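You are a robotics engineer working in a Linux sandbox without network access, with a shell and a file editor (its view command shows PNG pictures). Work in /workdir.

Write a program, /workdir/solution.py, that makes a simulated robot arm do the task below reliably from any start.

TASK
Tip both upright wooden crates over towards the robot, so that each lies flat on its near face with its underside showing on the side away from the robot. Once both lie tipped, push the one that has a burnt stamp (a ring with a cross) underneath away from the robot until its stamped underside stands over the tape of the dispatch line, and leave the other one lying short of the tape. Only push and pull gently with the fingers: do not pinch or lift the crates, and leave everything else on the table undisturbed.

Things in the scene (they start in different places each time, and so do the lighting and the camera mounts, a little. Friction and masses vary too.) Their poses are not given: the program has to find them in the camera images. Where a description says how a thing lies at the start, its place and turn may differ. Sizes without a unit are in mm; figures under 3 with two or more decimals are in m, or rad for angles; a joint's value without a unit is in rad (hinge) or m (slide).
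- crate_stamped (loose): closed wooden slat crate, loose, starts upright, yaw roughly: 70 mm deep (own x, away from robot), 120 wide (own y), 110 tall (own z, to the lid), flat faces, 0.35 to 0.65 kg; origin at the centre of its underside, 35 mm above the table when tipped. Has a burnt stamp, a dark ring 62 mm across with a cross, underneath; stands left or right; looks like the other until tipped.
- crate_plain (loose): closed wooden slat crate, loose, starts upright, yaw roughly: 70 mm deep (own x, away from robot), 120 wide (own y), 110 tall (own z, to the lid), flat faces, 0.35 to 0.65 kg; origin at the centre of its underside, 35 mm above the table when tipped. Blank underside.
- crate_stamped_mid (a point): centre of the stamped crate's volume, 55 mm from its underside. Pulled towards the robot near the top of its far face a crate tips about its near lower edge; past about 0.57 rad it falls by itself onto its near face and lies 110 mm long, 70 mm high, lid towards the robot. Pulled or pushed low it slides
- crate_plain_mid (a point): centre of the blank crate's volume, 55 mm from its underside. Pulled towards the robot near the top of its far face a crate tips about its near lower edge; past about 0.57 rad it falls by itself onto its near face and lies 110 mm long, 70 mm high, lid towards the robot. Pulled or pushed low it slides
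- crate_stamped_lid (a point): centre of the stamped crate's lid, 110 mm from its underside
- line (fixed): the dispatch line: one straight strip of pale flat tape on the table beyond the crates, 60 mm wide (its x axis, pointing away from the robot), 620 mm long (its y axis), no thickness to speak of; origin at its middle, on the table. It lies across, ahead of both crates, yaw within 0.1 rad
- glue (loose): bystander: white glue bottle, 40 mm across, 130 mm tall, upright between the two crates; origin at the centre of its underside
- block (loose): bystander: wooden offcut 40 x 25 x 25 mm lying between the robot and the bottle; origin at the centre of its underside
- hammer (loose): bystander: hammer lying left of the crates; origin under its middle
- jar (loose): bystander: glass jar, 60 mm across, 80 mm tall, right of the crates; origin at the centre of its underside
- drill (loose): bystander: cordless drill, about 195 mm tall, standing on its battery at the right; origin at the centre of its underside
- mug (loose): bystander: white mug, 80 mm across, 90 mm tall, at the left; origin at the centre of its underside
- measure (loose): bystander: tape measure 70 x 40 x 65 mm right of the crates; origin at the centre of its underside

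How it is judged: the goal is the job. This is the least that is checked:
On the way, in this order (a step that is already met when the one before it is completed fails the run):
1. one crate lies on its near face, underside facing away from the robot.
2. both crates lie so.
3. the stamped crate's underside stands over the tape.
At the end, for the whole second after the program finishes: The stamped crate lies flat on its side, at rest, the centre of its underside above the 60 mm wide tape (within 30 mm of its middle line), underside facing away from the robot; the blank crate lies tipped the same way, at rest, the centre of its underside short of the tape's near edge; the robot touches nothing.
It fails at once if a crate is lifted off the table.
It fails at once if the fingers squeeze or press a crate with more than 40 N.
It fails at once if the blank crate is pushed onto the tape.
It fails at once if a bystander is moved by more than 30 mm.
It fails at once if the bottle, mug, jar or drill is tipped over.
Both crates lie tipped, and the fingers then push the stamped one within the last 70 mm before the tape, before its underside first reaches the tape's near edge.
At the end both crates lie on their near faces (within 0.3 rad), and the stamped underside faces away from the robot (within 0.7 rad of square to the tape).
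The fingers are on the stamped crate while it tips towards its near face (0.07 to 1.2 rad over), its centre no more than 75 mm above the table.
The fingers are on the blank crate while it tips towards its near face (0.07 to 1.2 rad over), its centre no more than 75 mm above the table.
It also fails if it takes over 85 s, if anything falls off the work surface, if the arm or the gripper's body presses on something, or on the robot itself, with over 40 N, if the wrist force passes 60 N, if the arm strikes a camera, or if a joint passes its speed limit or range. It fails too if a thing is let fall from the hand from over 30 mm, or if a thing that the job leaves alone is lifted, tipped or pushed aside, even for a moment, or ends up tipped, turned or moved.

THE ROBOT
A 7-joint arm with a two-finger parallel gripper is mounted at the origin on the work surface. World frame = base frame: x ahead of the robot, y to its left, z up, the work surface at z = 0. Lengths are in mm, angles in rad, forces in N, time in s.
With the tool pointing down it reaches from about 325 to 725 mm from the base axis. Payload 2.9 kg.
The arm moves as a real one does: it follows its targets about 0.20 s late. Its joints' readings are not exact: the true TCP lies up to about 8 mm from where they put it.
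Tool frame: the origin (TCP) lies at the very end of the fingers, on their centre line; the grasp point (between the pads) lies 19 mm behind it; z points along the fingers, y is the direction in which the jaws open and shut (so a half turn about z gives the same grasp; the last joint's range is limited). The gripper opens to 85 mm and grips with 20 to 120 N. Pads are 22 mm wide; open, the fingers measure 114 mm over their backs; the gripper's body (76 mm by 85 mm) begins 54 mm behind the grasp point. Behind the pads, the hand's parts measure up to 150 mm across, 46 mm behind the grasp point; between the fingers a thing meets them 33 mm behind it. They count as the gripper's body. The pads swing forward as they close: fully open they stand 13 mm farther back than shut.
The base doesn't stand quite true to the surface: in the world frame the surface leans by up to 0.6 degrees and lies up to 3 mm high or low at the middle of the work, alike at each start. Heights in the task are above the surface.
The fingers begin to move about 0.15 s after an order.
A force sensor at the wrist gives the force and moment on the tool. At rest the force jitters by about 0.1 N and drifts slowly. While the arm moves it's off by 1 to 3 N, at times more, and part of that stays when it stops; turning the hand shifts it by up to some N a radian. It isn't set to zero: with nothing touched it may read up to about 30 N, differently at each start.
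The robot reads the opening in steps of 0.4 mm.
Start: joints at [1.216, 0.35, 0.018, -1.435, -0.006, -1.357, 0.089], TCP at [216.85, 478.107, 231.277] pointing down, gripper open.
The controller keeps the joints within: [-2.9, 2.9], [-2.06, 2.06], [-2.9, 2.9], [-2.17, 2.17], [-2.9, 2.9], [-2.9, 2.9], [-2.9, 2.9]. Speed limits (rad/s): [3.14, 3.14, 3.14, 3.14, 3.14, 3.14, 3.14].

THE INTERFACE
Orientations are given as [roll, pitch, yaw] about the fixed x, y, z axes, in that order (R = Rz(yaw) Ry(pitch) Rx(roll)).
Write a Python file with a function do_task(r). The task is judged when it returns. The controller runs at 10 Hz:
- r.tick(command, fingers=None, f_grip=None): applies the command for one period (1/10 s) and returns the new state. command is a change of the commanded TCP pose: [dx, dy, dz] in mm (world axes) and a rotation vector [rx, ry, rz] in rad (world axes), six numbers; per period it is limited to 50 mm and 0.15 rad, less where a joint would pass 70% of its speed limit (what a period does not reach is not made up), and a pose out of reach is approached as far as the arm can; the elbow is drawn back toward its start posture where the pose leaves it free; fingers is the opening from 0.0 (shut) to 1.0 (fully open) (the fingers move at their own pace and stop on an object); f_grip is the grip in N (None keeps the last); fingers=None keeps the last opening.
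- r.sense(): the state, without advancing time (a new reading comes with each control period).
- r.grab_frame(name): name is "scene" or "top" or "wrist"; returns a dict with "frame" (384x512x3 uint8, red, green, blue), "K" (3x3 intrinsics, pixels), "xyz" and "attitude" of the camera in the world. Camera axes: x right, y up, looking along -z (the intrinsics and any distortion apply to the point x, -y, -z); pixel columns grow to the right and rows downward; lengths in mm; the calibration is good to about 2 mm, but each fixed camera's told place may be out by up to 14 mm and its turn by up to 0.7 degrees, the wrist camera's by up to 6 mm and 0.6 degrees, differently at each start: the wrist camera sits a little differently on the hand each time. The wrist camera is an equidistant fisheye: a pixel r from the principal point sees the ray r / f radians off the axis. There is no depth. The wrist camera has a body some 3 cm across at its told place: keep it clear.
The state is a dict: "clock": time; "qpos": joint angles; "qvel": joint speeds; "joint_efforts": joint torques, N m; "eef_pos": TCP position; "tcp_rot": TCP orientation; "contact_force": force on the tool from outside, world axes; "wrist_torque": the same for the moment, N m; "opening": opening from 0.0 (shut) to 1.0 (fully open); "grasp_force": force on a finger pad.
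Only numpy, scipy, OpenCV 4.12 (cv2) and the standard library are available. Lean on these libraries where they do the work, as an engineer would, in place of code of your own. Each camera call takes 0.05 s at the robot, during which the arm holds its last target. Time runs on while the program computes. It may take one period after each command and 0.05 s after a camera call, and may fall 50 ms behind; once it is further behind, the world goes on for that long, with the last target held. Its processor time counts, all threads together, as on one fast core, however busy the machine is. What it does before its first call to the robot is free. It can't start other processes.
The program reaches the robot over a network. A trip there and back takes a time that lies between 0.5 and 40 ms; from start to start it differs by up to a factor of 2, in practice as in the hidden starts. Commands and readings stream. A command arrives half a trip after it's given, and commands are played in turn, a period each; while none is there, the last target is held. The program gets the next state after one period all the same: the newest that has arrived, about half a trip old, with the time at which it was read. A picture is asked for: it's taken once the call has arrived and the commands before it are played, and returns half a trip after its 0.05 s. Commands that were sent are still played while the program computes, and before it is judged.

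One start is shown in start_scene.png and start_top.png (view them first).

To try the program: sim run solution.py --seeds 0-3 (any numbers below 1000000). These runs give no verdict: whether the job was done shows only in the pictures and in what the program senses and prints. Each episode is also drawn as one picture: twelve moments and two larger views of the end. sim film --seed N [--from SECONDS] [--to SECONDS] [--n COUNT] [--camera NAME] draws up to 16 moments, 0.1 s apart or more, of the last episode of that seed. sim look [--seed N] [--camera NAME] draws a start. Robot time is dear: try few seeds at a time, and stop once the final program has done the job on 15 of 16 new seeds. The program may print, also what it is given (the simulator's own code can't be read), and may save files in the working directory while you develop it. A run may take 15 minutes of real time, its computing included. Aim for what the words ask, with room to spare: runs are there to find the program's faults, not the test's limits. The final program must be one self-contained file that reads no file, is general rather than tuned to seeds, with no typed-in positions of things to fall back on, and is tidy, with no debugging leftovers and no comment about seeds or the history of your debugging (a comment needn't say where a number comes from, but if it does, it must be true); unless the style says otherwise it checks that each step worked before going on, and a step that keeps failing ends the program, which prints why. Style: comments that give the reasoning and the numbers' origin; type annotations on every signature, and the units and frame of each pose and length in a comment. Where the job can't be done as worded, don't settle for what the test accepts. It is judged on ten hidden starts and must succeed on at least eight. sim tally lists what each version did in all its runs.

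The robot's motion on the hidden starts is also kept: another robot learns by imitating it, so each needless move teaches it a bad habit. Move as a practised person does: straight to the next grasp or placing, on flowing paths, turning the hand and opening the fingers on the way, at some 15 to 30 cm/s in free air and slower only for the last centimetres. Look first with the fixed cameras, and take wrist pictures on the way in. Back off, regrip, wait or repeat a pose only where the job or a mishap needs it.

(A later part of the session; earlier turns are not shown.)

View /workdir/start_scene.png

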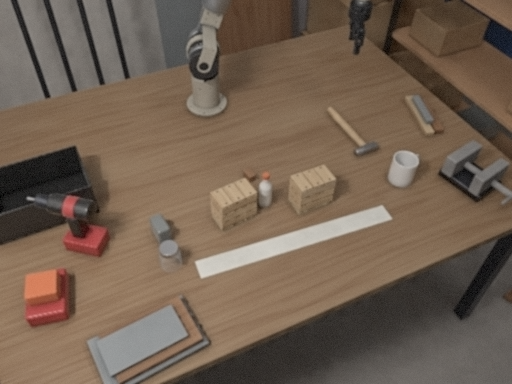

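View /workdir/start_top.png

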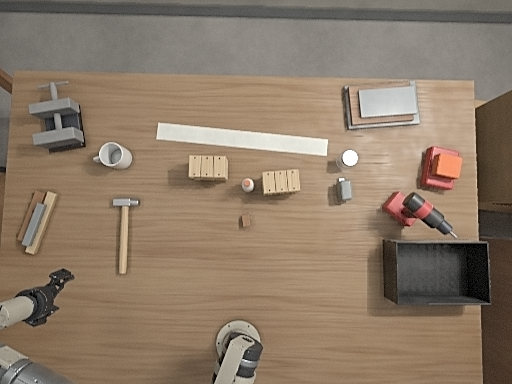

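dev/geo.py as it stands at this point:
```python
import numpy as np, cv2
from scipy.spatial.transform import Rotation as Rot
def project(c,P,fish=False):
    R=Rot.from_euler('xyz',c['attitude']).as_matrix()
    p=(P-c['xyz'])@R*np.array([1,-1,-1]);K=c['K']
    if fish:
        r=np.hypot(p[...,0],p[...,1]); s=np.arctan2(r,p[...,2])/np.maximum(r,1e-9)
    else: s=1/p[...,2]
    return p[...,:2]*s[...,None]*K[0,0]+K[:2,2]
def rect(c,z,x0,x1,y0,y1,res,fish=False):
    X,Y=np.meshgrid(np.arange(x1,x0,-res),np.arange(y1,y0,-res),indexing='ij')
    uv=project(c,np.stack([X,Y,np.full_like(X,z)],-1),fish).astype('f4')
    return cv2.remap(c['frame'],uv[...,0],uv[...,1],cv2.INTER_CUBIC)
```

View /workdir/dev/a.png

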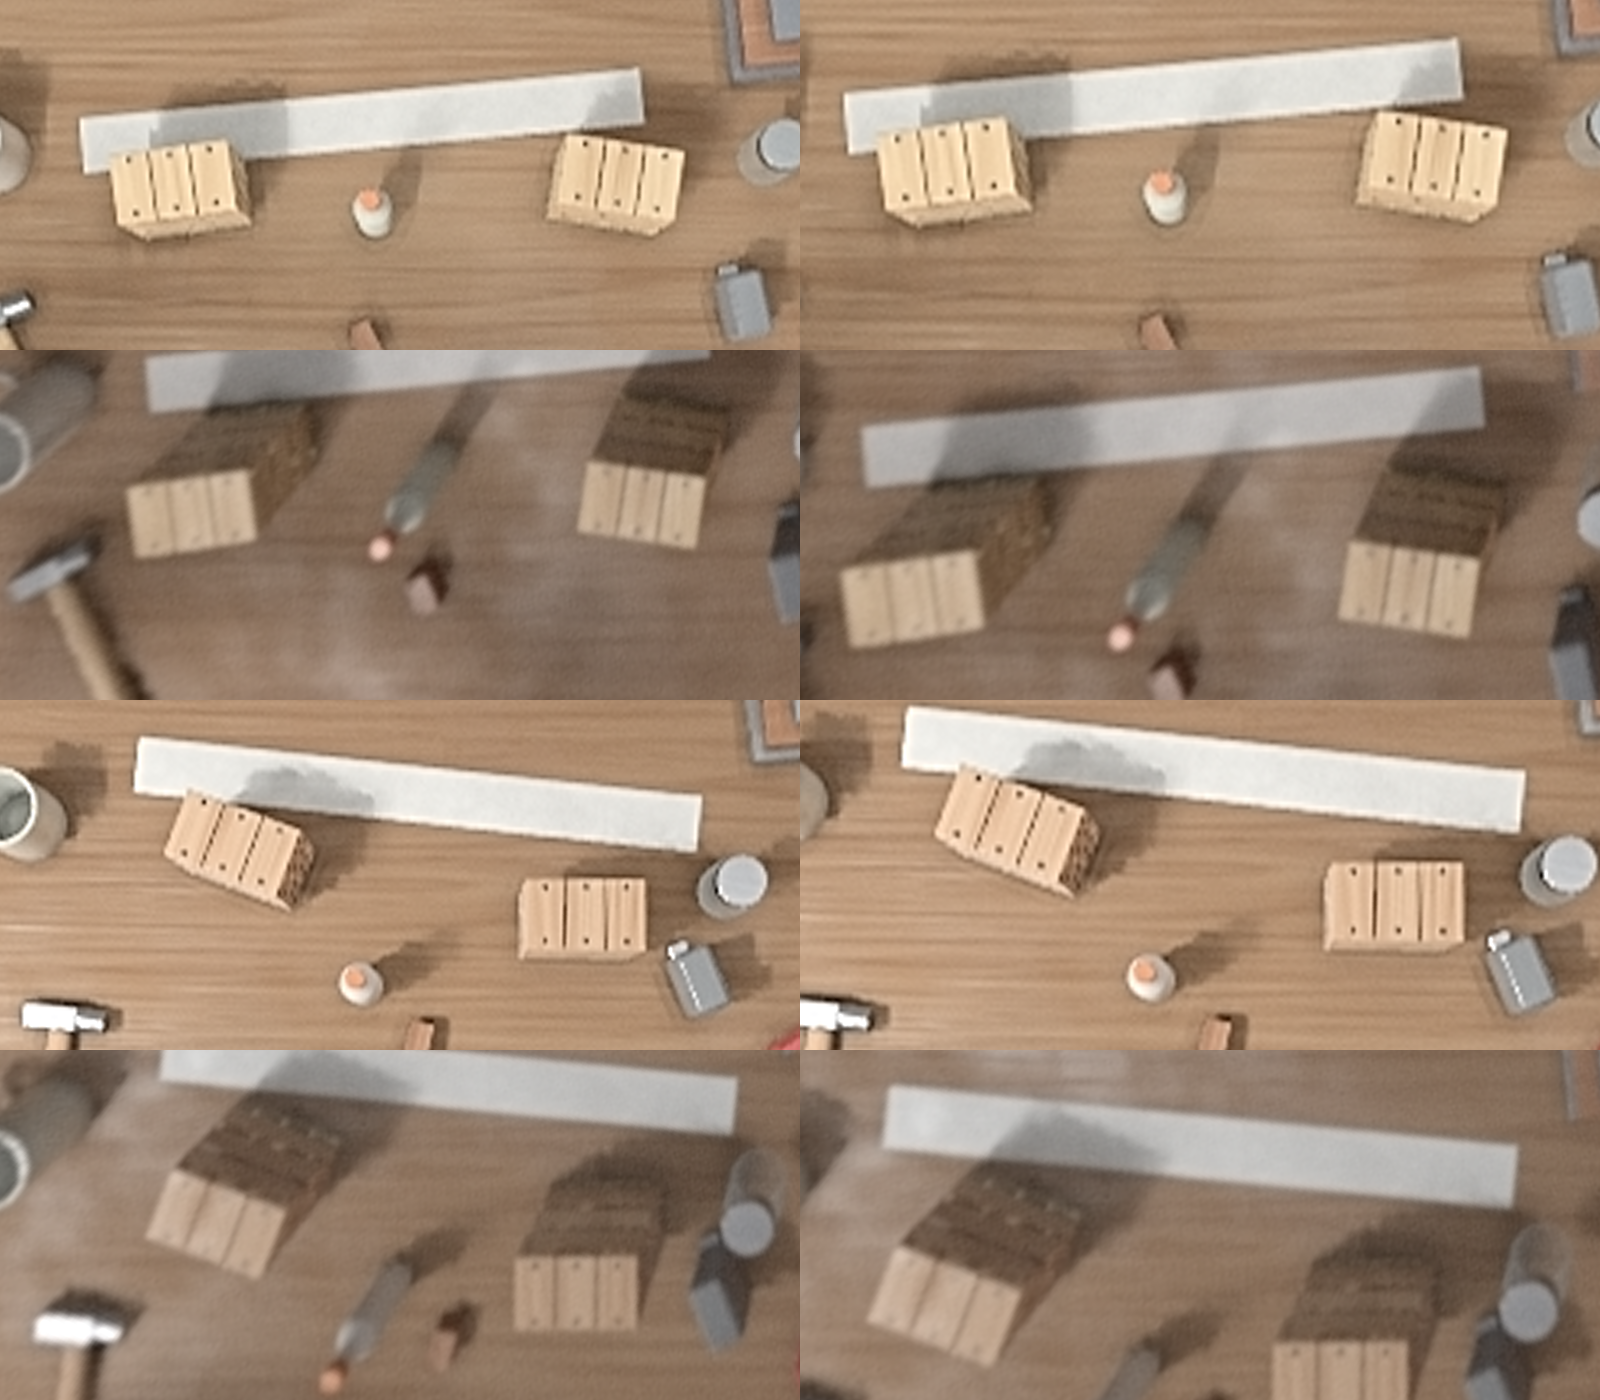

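```bash
cd /workdir; cat > dev/ex1.py <<'E'
import sys;sys.path.insert(0,'/workdir/dev')
from geo import *
import pickle,time
from collections import deque
def lid_t(res):
    u,v=np.meshgrid(np.arange(44,-44.1,-res),np.arange(70,-70.1,-res),indexing='ij')
    return u,v
def lidpat(u,v):
    g=lambda d:np.exp(-d*d/(2*2.2**2))
    return g(abs(v)-20)*(abs(u)<35)+1.5*sum(g(np.hypot(abs(u)-25,v-k)) for k in(-40,0,40))
def find(c):
    res=2.;im=rect(c,110,440.,760.,-380.,380.,res)[...,1].astype('f4')
    im=np.log(im+10);hp=cv2.GaussianBlur(im,(0,0),2.5)-im
    U,V=np.meshgrid(np.arange(60,-60.1,-res),np.arange(70,-70.1,-res),indexing='ij')
    S=[];ys=np.arange(-.6,.61,.04)
    for a in ys:
        u=U*np.cos(a)+V*np.sin(a);v=-U*np.sin(a)+V*np.cos(a)
        S.append(cv2.matchTemplate(hp,lidpat(u,v).astype('f4'),cv2.TM_CCOEFF_NORMED,mask=((abs(u)<31)&(abs(v)<55)).astype('f4')))
    S=np.array(S);out=[]
    for k in range(3):
        a,i,j=np.unravel_index(S.argmax(),S.shape);out.append((700-i*res,310-j*res,ys[a],S.max()))
        S[:,max(0,i-40):i+40,max(0,j-50):j+50]=0
    print(np.round(out,2));return sorted(out[:2],key=lambda o:-o[1])
def R(p): return Rot.from_euler('xyz',[np.pi,-p[4],p[3]])
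class Arm:
    def __init__(s,r):
        s.r=r;s.s=r.sense();s.log=[];s.fr=[]
        s.goal=np.r_[s.s['eef_pos'],s.s['tcp_rot'][2],0];s.q=deque([s.goal]*3,3);s.p=s.goal[:3];s.R=Rot.from_euler('xyz',s.s['tcp_rot']);s.f=.5
    def step(s,g):
        s.q.append(g);m=np.mean(s.q,0);Rn=R(m)
        s.s=s.r.tick(np.r_[m[:3]-s.p,(Rn*s.R.inv()).as_rotvec()],s.f);s.p=m[:3];s.R=Rn;s.goal=g;s.log.append((m,s.s))
    def go(s,g,v):
        g=np.array(g,float);a=s.goal;n=int(np.ceil(max(np.linalg.norm(g[:3]-a[:3])/v*10,abs(g[3]-a[3])/.1,1)))
        for k in range(n): s.step(a+(g-a)*(k+1)/n)
    def wait(s,n):
        for k in range(n): s.step(s.goal)
    def pic(s,tag,*ns):
        for n in ns: s.fr.append((tag,n,s.r.grab_frame(n),s.r.sense()));
        return s.fr[-1][2]
def do_task(r):
    A=Arm(r);cr=find(A.pic('start','wrist','scene','top'))
    try:
      for x,y,a,_ in cr:
        P=lambda u,z,l=.1:[x+u*np.cos(a),y+u*np.sin(a),z,a,l]
        A.go(P(-30,185),250);A.pic('moving','wrist');A.wait(8);A.pic('still','wrist')
        A.go(P(70,150),150);A.go(P(70,88),120);A.wait(6);A.pic('behind','wrist','scene')
        print(A.s['eef_pos'],A.goal,A.s['qpos'])
        A.go(P(46,88),60)
        for t in np.arange(.06,.85,.06):
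            A.go(P(-35+70*np.cos(t)-88*np.sin(t)+11,70*np.sin(t)+88*np.cos(t)),100)
        A.wait(3);A.pic('tipped','wrist')
        A.go(A.goal+[0,0,60,0,0],200);A.wait(4);A.pic('up','wrist','scene','top')
    finally: pickle.dump((A.log,A.fr),open('/workdir/dev/ex1_%d.pkl'%int(time.time()*1000),'wb'))
E
sim run dev/ex1.py --seeds 0-1; ls pics
```

```text
seed 0: ran (18.91 s, 0.95 s of it while the program computed)
  peaks (forces smoothed over 0.04 s; joint_speed as a share of its limit): {'wrist_N': 4.03, 'joint_speed': 0.23}
  printed:
    [[ 6.58e+02  1.68e+02 -3.60e-01  6.10e-01]
     [ 5.86e+02 -1.84e+02  0.00e+00  5.50e-01]
     [ 6.86e+02 -2.84e+02 -1.20e-01  3.30e-01]]
    [728.83701369 141.33537387  88.77042918] [ 7.23512778e+02  1.43340804e+02  8.80000000e+01 -3.60000000e-01
      1.00000000e-01] [ 0.27038617  0.92340018  0.01916708 -0.87302181 -0.08457722 -1.26931935
      0.66856798]
    [ 661.81185013 -185.47218504   89.16265549] [ 6.56000000e+02 -1.84000000e+02  8.80000000e+01  5.55111512e-16
      1.00000000e-01] [-0.26196728  0.7489505   0.08324431 -1.17943548 -0.04689659 -1.11474767
     -0.18085873]
seed 1: ran (18.21 s, 0.47 s of it while the program computed)
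  peaks (forces smoothed over 0.04 s; joint_speed as a share of its limit): {'wrist_N': 2.26, 'joint_speed': 0.26}
  printed:
    [[ 6.24e+02 -2.20e+02 -1.60e-01  6.40e-01]
     [ 6.18e+02  2.28e+02  1.20e-01  6.40e-01]
     [ 5.98e+02  3.00e+01  2.80e-01  3.00e-01]]
    [691.92749165 236.95644109  88.89619726] [6.87496605e+02 2.36379855e+02 8.80000000e+01 1.20000000e-01
     1.00000000e-01] [ 0.38990713  0.87408338  0.03271245 -0.96014993 -0.06351417 -1.21319741
      0.31072292]
    [ 698.57513979 -233.65270545   89.16949084] [ 6.93105910e+02 -2.31152274e+02  8.80000000e+01 -1.60000000e-01
      1.00000000e-01] [-0.3061102   0.8746564   0.09225591 -0.94861187 -0.07259855 -1.2196376
     -0.06306031]
seed 0 drawn, picture: /workdir/pics/film_4_0.png
seed 1 drawn, picture: /workdir/pics/film_4_1.png
2 run
film_4_0.png
film_4_1.png
look_1.png
look_2.png
look_3.png
look_4.png
look_5.png
look_6.png
look_7.png
look_8.png
```

View /workdir/pics/film_4_0.png

```bash
cd /workdir; sim tally; python3 - <<'E'
import pickle,glob,cv2,numpy as np
for k,f in enumerate(sorted(glob.glob('dev/ex1_*.pkl'))):
    L,F=pickle.load(open(f,'rb'))
    ims=[x[2]['frame'][...,::-1] for x in F[3:]]
    print([(x[0],x[1]) for x in F[3:]])
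    cv2.imwrite(f'dev/a{k}.png',np.vstack([np.hstack(ims[i:i+4]) for i in range(0,16,4)]))
    if k==0:
      for m,s in L[:95]: print(round(s['clock'],2),m.round(2),(s['eef_pos']-m[:3]).round(1),s['contact_force'].round(1),round(s['opening'],2),round(s['grasp_force'],1))
E
```

View /workdir/dev/a0.png

View /workdir/dev/a1.png

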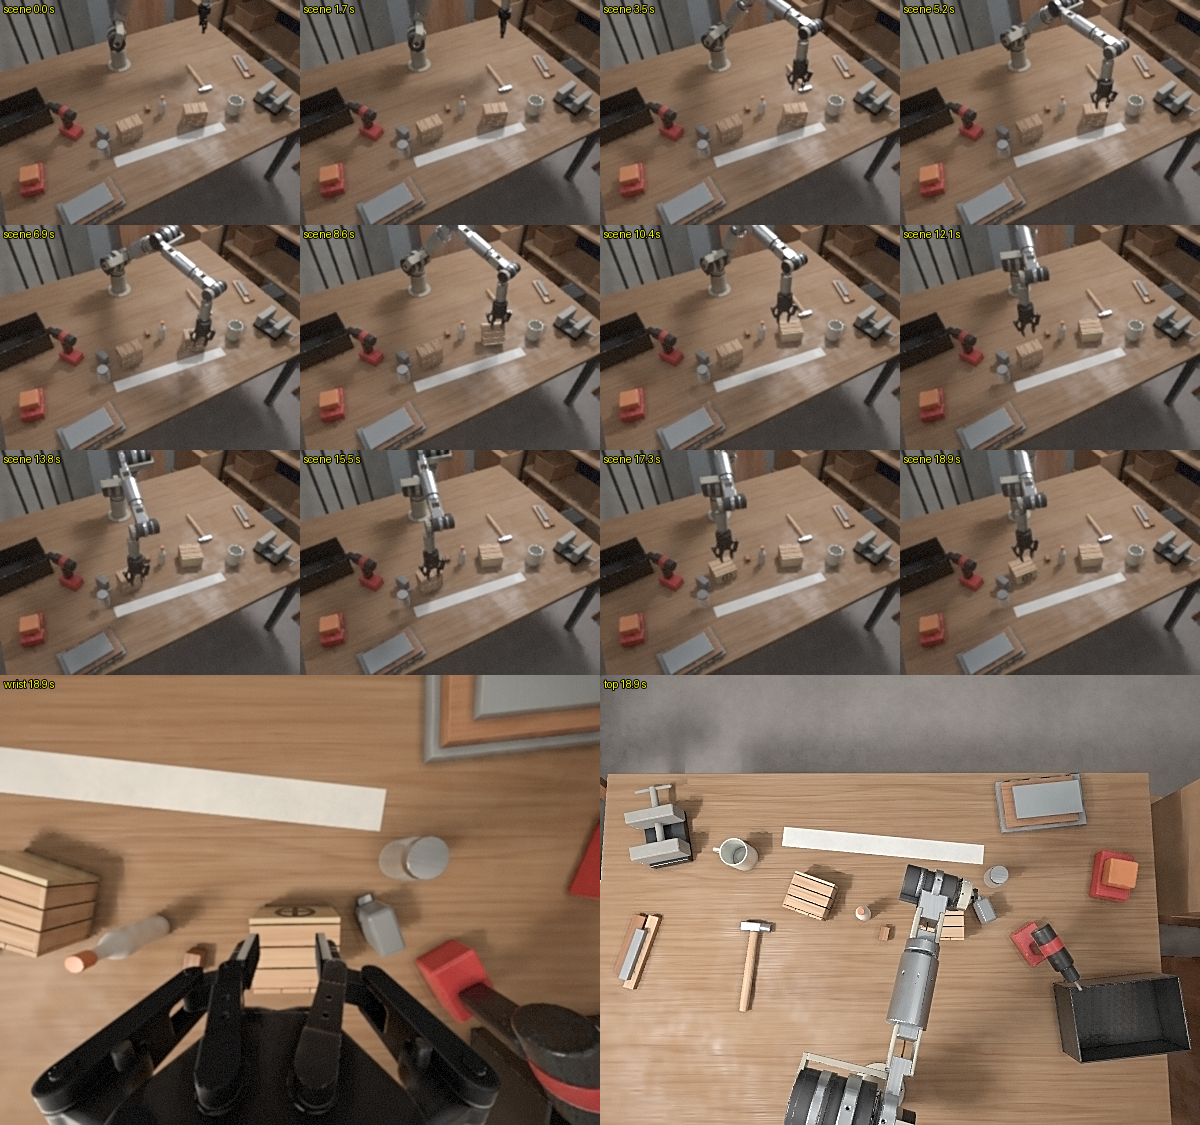

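```text
version 1, dev/probe.py: 2 runs, on seeds 0-1; peak wrist force 0 N, highest fall 0 mm, largest shift of a thing to be left alone 0 mm
version 2, dev/ex1.py: 2 runs, on seeds 0-1; peak wrist force 4 N, highest fall 3 mm, largest shift of a thing to be left alone 0 mm
The program as it stands hasn't run.
[('moving', 'wrist'), ('still', 'wrist'), ('behind', 'wrist'), ('behind', 'scene'), ('tipped', 'wrist'), ('up', 'wrist'), ('up', 'scene'), ('up', 'top'), ('moving', 'wrist'), ('still', 'wrist'), ('behind', 'wrist'), ('behind', 'scene'), ('tipped', 'wrist'), ('up', 'wrist'), ('up', 'scene'), ('up', 'top')]
1.3 [218.16 475.72 230.03   1.13   0.  ] [-6.6  4.9  0.8] [  5.5  10.6 -17.9] 1.0 0.0
1.4 [231.44 466.14 228.58   1.08   0.  ] [-19.3  14.1   2.7] [  4.8  11.9 -18.1] 0.99 0.0
1.5 [2.5137e+02 4.5176e+02 2.2640e+02 1.0100e+00 1.0000e-02] [-30.7  25.7   6.2] [  5.7  13.  -17.7] 0.85 0.0
1.6 [2.7129e+02 4.3738e+02 2.2422e+02 9.3000e-01 1.0000e-02] [-36.2  29.9   6.7] [  5.1  12.1 -17.3] 0.68 0.0
1.7 [2.9121e+02 4.2300e+02 2.2204e+02 8.6000e-01 2.0000e-02] [-36.9  30.4   6.6] [  5.8  10.9 -18. ] 0.51 0.0
1.8 [3.1114e+02 4.0862e+02 2.1986e+02 7.9000e-01 2.0000e-02] [-37.8  30.5   6.2] [  4.8  11.4 -18.2] 0.5 0.0
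1.9 [3.3106e+02 3.9424e+02 2.1769e+02 7.2000e-01 3.0000e-02] [-38.2  30.5   6. ] [  6.6  10.3 -18. ] 0.5 0.0
2.0 [3.5099e+02 3.7987e+02 2.1551e+02 6.5000e-01 3.0000e-02] [-38.6  30.3   7.2] [  6.3  10.3 -17.5] 0.5 0.0
2.1 [3.7091e+02 3.6549e+02 2.1333e+02 5.8000e-01 4.0000e-02] [-39.1  29.6   9.3] [  5.9  10.4 -16.3] 0.5 0.0
2.2 [3.9083e+02 3.5111e+02 2.1115e+02 5.0000e-01 4.0000e-02] [-39.8  28.9   8.9] [  5.    9.7 -17.4] 0.5 0.0
2.3 [4.1076e+02 3.3673e+02 2.0897e+02 4.3000e-01 5.0000e-02] [-41.3  27.3   7. ] [  6.2  11.2 -17.1] 0.5 0.0
2.4 [4.3068e+02 3.2235e+02 2.0679e+02 3.6000e-01 5.0000e-02] [-41.7  27.2   6.8] [  6.6   9.8 -18.7] 0.5 0.0
2.5 [4.5061e+02 3.0797e+02 2.0461e+02 2.9000e-01 6.0000e-02] [-41.9  27.3   6.8] [  5.9   9.9 -18.2] 0.5 0.0
2.6 [4.7053e+02 2.9360e+02 2.0243e+02 2.2000e-01 6.0000e-02] [-42.1  27.4   6.9] [  6.2   8.7 -17.9] 0.5 0.0
2.7 [4.9045e+02 2.7922e+02 2.0025e+02 1.4000e-01 7.0000e-02] [-42.2  27.5   6.9] [  6.7  10.8 -18.8] 0.5 0.0
2.8 [5.1038e+02 2.6484e+02 1.9807e+02 7.0000e-02 7.0000e-02] [-42.4  27.7   7. ] [  8.    9.7 -19.3] 0.5 0.0
2.9 [ 5.3030e+02  2.5046e+02  1.9590e+02 -0.0000e+00  8.0000e-02] [-42.4  27.9   7. ] [  7.5   8.6 -17.2] 0.5 0.0
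3.0 [ 5.5023e+02  2.3608e+02  1.9372e+02 -7.0000e-02  8.0000e-02] [-41.9  28.4   7.2] [  5.9   7.2 -16.9] 0.5 0.0
3.1 [ 5.7015e+02  2.2170e+02  1.9154e+02 -1.4000e-01  9.0000e-02] [-41.4  28.8   7.3] [  8.1  10.7 -17. ] 0.5 0.0
3.2 [ 5.9007e+02  2.0732e+02  1.8936e+02 -2.2000e-01  9.0000e-02] [-41.5  28.8   7.4] [  6.6   8.2 -17.9] 0.5 0.0
3.3 [ 6.1000e+02  1.9295e+02  1.8718e+02 -2.9000e-01  1.0000e-01] [-41.5  28.8   7.5] [  7.4   8.2 -18. ] 0.5 0.0
3.49 [ 6.2328e+02  1.8336e+02  1.8573e+02 -3.4000e-01  1.0000e-01] [-19.7   8.6   5.2] [  7.8   9.5 -18.8] 0.5 0.0
3.59 [ 6.2992e+02  1.7857e+02  1.8500e+02 -3.6000e-01  1.0000e-01] [-14.9   4.4   5.1] [  6.9   8.5 -17.3] 0.5 0.0
3.69 [ 6.2992e+02  1.7857e+02  1.8500e+02 -3.6000e-01  1.0000e-01] [-6.3  4.   2.8] [  7.3   8.  -17.5] 0.5 0.0
3.79 [ 6.2992e+02  1.7857e+02  1.8500e+02 -3.6000e-01  1.0000e-01] [-0.1  1.5  1.4] [  7.4   8.  -17.6] 0.5 0.0
3.89 [ 6.2992e+02  1.7857e+02  1.8500e+02 -3.6000e-01  1.0000e-01] [ 3.2 -1.3  0.9] [  7.5   8.4 -18.2] 0.5 0.0
3.99 [ 6.2992e+02  1.7857e+02  1.8500e+02 -3.6000e-01  1.0000e-01] [ 4.8 -3.4  0.6] [  7.1   8.8 -17.3] 0.5 0.0
4.09 [ 6.2992e+02  1.7857e+02  1.8500e+02 -3.6000e-01  1.0000e-01] [ 5.6 -4.  -0. ] [  7.2   8.2 -17.5] 0.5 0.0
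4.19 [ 6.2992e+02  1.7857e+02  1.8500e+02 -3.6000e-01  1.0000e-01] [ 5.8 -2.4 -0.8] [  7.3   8.1 -17.7] 0.5 0.0
4.38 [ 6.3382e+02  1.7710e+02  1.8354e+02 -3.6000e-01  1.0000e-01] [1.8 2.1 0.2] [  6.6   8.5 -17.9] 0.5 0.0
4.48 [ 6.4162e+02  1.7416e+02  1.8062e+02 -3.6000e-01  1.0000e-01] [-6.1  6.8  3.2] [  6.8   9.8 -17.7] 0.5 0.0
4.58 [ 6.5332e+02  1.6976e+02  1.7625e+02 -3.6000e-01  1.0000e-01] [-15.5   7.7   7.5] [  6.4   8.1 -18.5] 0.5 0.0
4.68 [ 6.6502e+02  1.6536e+02  1.7188e+02 -3.6000e-01  1.0000e-01] [-19.    7.9  12.3] [  6.4   7.1 -16.6] 0.5 0.0
4.78 [ 6.7672e+02  1.6095e+02  1.6750e+02 -3.6000e-01  1.0000e-01] [-20.5   7.8  12.3] [  6.7   7.9 -17.9] 0.5 0.0
4.88 [ 6.8842e+02  1.5655e+02  1.6312e+02 -3.6000e-01  1.0000e-01] [-21.1   7.5  12. ] [  7.5   7.6 -17.1] 0.5 0.0
4.98 [ 7.0012e+02  1.5215e+02  1.5875e+02 -3.6000e-01  1.0000e-01] [-21.3   7.4  12. ] [  8.    8.3 -17.1] 0.5 0.0
5.08 [ 7.1181e+02  1.4774e+02  1.5438e+02 -3.6000e-01  1.0000e-01] [-21.3   7.4  12. ] [  7.1   8.2 -18.7] 0.5 0.0
5.18 [ 7.1961e+02  1.4481e+02  1.4801e+02 -3.6000e-01  1.0000e-01] [-17.4   5.9  14. ] [  7.1   7.  -18.2] 0.5 0.0
5.28 [ 7.2351e+02  1.4334e+02  1.3967e+02 -3.6000e-01  1.0000e-01] [-10.5   2.9  17.4] [  7.9   7.8 -17.8] 0.5 0.0
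5.38 [ 7.2351e+02  1.4334e+02  1.2933e+02 -3.6000e-01  1.0000e-01] [-2.2 -1.6 21.4] [  7.5   8.8 -17.5] 0.5 0.0
5.48 [ 7.2351e+02  1.4334e+02  1.1900e+02 -3.6000e-01  1.0000e-01] [ 1.9 -6.9 23.1] [  6.8   7.6 -17.6] 0.5 0.0
5.58 [ 7.2351e+02  1.4334e+02  1.0867e+02 -3.6000e-01  1.0000e-01] [ 6.6 -7.5 26.4] [  7.2   8.  -16.4] 0.5 0.0
5.68 [ 7.2351e+02  1.4334e+02  9.8330e+01 -3.6000e-01  1.0000e-01] [ 6.7 -3.1 26.4] [  7.8   9.1 -16.6] 0.5 0.0
5.78 [ 7.2351e+02  1.4334e+02  9.1440e+01 -3.6000e-01  1.0000e-01] [ 5.6  0.6 21.9] [  7.5   7.2 -17. ] 0.5 0.0
5.88 [ 7.2351e+02  1.4334e+02  8.8000e+01 -3.6000e-01  1.0000e-01] [ 4.8  2.9 15.1] [  7.1   8.2 -17. ] 0.5 0.0
5.98 [ 7.2351e+02  1.4334e+02  8.8000e+01 -3.6000e-01  1.0000e-01] [4.9 0.7 7.7] [  7.6   8.5 -17.4] 0.5 0.0
6.08 [ 7.2351e+02  1.4334e+02  8.8000e+01 -3.6000e-01  1.0000e-01] [ 5.  -0.4  3.4] [  7.2   8.8 -18.1] 0.5 0.0
6.18 [ 7.2351e+02  1.4334e+02  8.8000e+01 -3.6000e-01  1.0000e-01] [ 5.3 -1.4  1.8] [  7.    8.4 -17.3] 0.5 0.0
6.28 [ 7.2351e+02  1.4334e+02  8.8000e+01 -3.6000e-01  1.0000e-01] [ 5.3 -2.   0.8] [  6.7   8.4 -17.7] 0.5 0.0
6.58 [ 7.2202e+02  1.4390e+02  8.8000e+01 -3.6000e-01  1.0000e-01] [ 6.7 -3.1 -0.7] [  7.    8.4 -17.6] 0.5 0.0
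6.67 [ 7.1902e+02  1.4503e+02  8.8000e+01 -3.6000e-01  1.0000e-01] [ 9.1 -4.2 -1.7] [  7.4   8.3 -17.2] 0.5 0.0
6.78 [ 7.1453e+02  1.4672e+02  8.8000e+01 -3.6000e-01  1.0000e-01] [11.6 -5.9 -4.3] [  7.    8.2 -18.3] 0.5 0.0
6.88 [ 7.1004e+02  1.4841e+02  8.8000e+01 -3.6000e-01  1.0000e-01] [13.8 -7.9 -3.9] [  7.5   8.2 -17.2] 0.5 0.0
6.97 [ 7.0554e+02  1.5010e+02  8.8000e+01 -3.6000e-01  1.0000e-01] [15.3 -9.3 -2. ] [  7.3   8.3 -17.3] 0.5 0.0
7.08 [ 7.0086e+02  1.5187e+02  8.9350e+01 -3.6000e-01  1.0000e-01] [16.1 -9.9 -2.1] [  7.2   8.3 -17.2] 0.5 0.0
7.17 [ 6.9592e+02  1.5373e+02  9.1930e+01 -3.6000e-01  1.0000e-01] [16.7 -9.7 -3.8] [  6.9   8.7 -17.4] 0.5 0.0
7.28 [ 6.9065e+02  1.5571e+02  9.5630e+01 -3.6000e-01  1.0000e-01] [17.1 -8.6 -6. ] [  7.1   8.1 -18.2] 0.5 0.0
7.38 [ 6.8519e+02  1.5777e+02  9.8990e+01 -3.6000e-01  1.0000e-01] [17.5 -7.5 -6.7] [  7.7   8.5 -17.8] 0.5 0.0
7.47 [ 6.7954e+02  1.5989e+02  1.0199e+02 -3.6000e-01  1.0000e-01] [17.8 -6.4 -6.4] [  7.    8.8 -17.6] 0.5 0.0
7.58 [ 6.7374e+02  1.6208e+02  1.0463e+02 -3.6000e-01  1.0000e-01] [18.3 -5.5 -5.6] [  8.4   7.8 -18.1] 0.5 0.7
7.67 [ 6.6780e+02  1.6431e+02  1.0689e+02 -3.6000e-01  1.0000e-01] [19.4 -6.1 -4.7] [  7.7   7.8 -18.1] 0.5 0.5
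7.78 [ 6.6174e+02  1.6659e+02  1.0876e+02 -3.6000e-01  1.0000e-01] [20.1 -6.6 -3.7] [  8.8   9.  -16.8] 0.5 0.8
7.88 [ 6.5559e+02  1.6891e+02  1.1025e+02 -3.6000e-01  1.0000e-01] [20.2 -7.1 -2.6] [  9.1   9.2 -15.6] 0.5 0.9
7.97 [ 6.4937e+02  1.7125e+02  1.1133e+02 -3.6000e-01  1.0000e-01] [20.1 -7.8 -1.9] [  8.1   8.1 -16.1] 0.5 0.9
8.07 [ 6.4310e+02  1.7361e+02  1.1202e+02 -3.6000e-01  1.0000e-01] [19.9 -8.3 -1.4] [  8.2   8.9 -16.4] 0.5 0.7
8.18 [ 6.3680e+02  1.7598e+02  1.1230e+02 -3.6000e-01  1.0000e-01] [19.8 -8.8 -0.8] [  7.5   8.7 -16.3] 0.5 0.6
8.28 [ 6.3049e+02  1.7835e+02  1.1218e+02 -3.6000e-01  1.0000e-01] [19.8 -9.  -0.1] [  8.    8.2 -16.8] 0.5 0.4
8.38 [ 6.2420e+02  1.8072e+02  1.1166e+02 -3.6000e-01  1.0000e-01] [19.1 -8.9  0.7] [  7.4   7.5 -17. ] 0.5 0.3
8.47 [ 6.2002e+02  1.8229e+02  1.1117e+02 -3.6000e-01  1.0000e-01] [16.5 -7.4  0.9] [  6.7   7.9 -17.1] 0.5 0.1
8.57 [ 6.1794e+02  1.8308e+02  1.1086e+02 -3.6000e-01  1.0000e-01] [12.8 -4.7  1.1] [  7.3   8.  -18.3] 0.5 0.0
8.68 [ 6.1794e+02  1.8308e+02  1.1086e+02 -3.6000e-01  1.0000e-01] [ 8.  -0.3  0.9] [  7.2   7.8 -18.2] 0.5 0.0
8.87 [ 6.1794e+02  1.8308e+02  1.1753e+02 -3.6000e-01  1.0000e-01] [ 5.3 -1.2 -6.1] [  7.    8.4 -18. ] 0.5 0.0
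8.97 [ 6.1794e+02  1.8308e+02  1.3086e+02 -3.6000e-01  1.0000e-01] [  5.4  -1.5 -18.2] [  6.7   7.8 -17.4] 0.5 0.0
9.07 [ 6.1794e+02  1.8308e+02  1.5086e+02 -3.6000e-01  1.0000e-01] [  2.8  -2.6 -34.3] [  6.2   7.6 -18.6] 0.5 0.0
9.17 [ 6.1794e+02  1.8308e+02  1.6420e+02 -3.6000e-01  1.0000e-01] [  2.9  -1.7 -35.3] [  7.3   8.3 -18.4] 0.5 0.0
9.27 [ 6.1794e+02  1.8308e+02  1.7086e+02 -3.6000e-01  1.0000e-01] [  3.9  -1.5 -26. ] [  8.1   8.1 -17.5] 0.5 0.0
9.37 [ 6.1794e+02  1.8308e+02  1.7086e+02 -3.6000e-01  1.0000e-01] [  4.4  -1.7 -12.8] [  7.1   8.4 -17.2] 0.5 0.0
9.47 [ 6.1794e+02  1.8308e+02  1.7086e+02 -3.6000e-01  1.0000e-01] [ 4.8 -1.9 -4.8] [  7.2   7.9 -16.9] 0.5 0.0
9.84 [ 6.1656e+02  1.7492e+02  1.7118e+02 -3.5000e-01  1.0000e-01] [ 6.5  5.7 -0.3] [  7.3   8.3 -17.5] 0.5 0.0
9.94 [ 6.1381e+02  1.5861e+02  1.7180e+02 -3.4000e-01  1.0000e-01] [ 9.8 20.7  0.5] [  6.8   9.4 -18.5] 0.5 0.0
10.04 [ 6.0968e+02  1.3414e+02  1.7275e+02 -3.1000e-01  1.0000e-01] [13.4 37.9  1.4] [  7.4  10.  -17.8] 0.5 0.0
10.14 [ 6.0555e+02  1.0966e+02  1.7369e+02 -2.9000e-01  1.0000e-01] [15.1 47.9  0.6] [  7.6   9.9 -18.9] 0.5 0.0
10.24 [ 6.0142e+02  8.5190e+01  1.7463e+02 -2.6000e-01  1.0000e-01] [16.1 52.2  0.6] [  5.2  10.3 -17. ] 0.5 0.0
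10.34 [ 5.9729e+02  6.0720e+01  1.7557e+02 -2.4000e-01  1.0000e-01] [16.7 53.1  0.8] [  7.    8.  -18.6] 0.5 0.0
10.44 [ 5.9316e+02  3.6250e+01  1.7652e+02 -2.2000e-01  1.0000e-01] [16.9 53.4  0.9] [  6.6  10.3 -17.5] 0.5 0.0
10.54 [ 5.8903e+02  1.1780e+01  1.7746e+02 -1.9000e-01  1.0000e-01] [17.  53.4  1. ] [  8.7   7.9 -16.9] 0.5 0.0
10.64 [ 5.849e+02 -1.270e+01  1.784e+02 -1.700e-01  1.000e-01] [17.1 53.3  1. ] [  7.9   6.6 -17.5] 0.5 0.0
10.74 [ 5.8078e+02 -3.7170e+01  1.7934e+02 -1.4000e-01  1.0000e-01] [17.1 53.3  1.1] [  8.    7.4 -16.9] 0.5 0.0
10.84 [ 5.7665e+02 -6.1640e+01  1.8029e+02 -1.2000e-01  1.0000e-01] [17.1 53.2  1.1] [  6.8   7.6 -19.1] 0.5 0.0
10.94 [ 5.7252e+02 -8.6110e+01  1.8123e+02 -1.0000e-01  1.0000e-01] [17.1 53.2  1.1] [  7.9   7.9 -18.1] 0.5 0.0
11.04 [ 5.6839e+02 -1.1058e+02  1.8217e+02 -7.0000e-02  1.0000e-01] [17.1 53.1  1.1] [  8.    8.1 -17.1] 0.5 0.0
11.14 [ 5.6426e+02 -1.3506e+02  1.8311e+02 -5.0000e-02  1.0000e-01] [17.3 53.1  1.1] [  5.7   9.  -17.3] 0.5 0.0
11.24 [ 5.6013e+02 -1.5953e+02  1.8406e+02 -2.0000e-02  1.0000e-01] [17.2 52.9  0.5] [  7.1  10.  -17.4] 0.5 0.0
11.44 [ 5.5738e+02 -1.7584e+02  1.8469e+02 -1.0000e-02  1.0000e-01] [ 8.3 19.4  1.3] [  8.1   7.2 -19.8] 0.5 0.0
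11.54 [ 5.56e+02 -1.84e+02  1.85e+02  0.00e+00  1.00e-01] [ 6.2 13.1  2.9] [  6.5   7.7 -18.8] 0.5 0.0
[('moving', 'wrist'), ('still', 'wrist'), ('behind', 'wrist'), ('behind', 'scene'), ('tipped', 'wrist'), ('up', 'wrist'), ('up', 'scene'), ('up', 'top'), ('moving', 'wrist'), ('still', 'wrist'), ('behind', 'wrist'), ('behind', 'scene'), ('tipped', 'wrist'), ('up', 'wrist'), ('up', 'scene'), ('up', 'top')]
```

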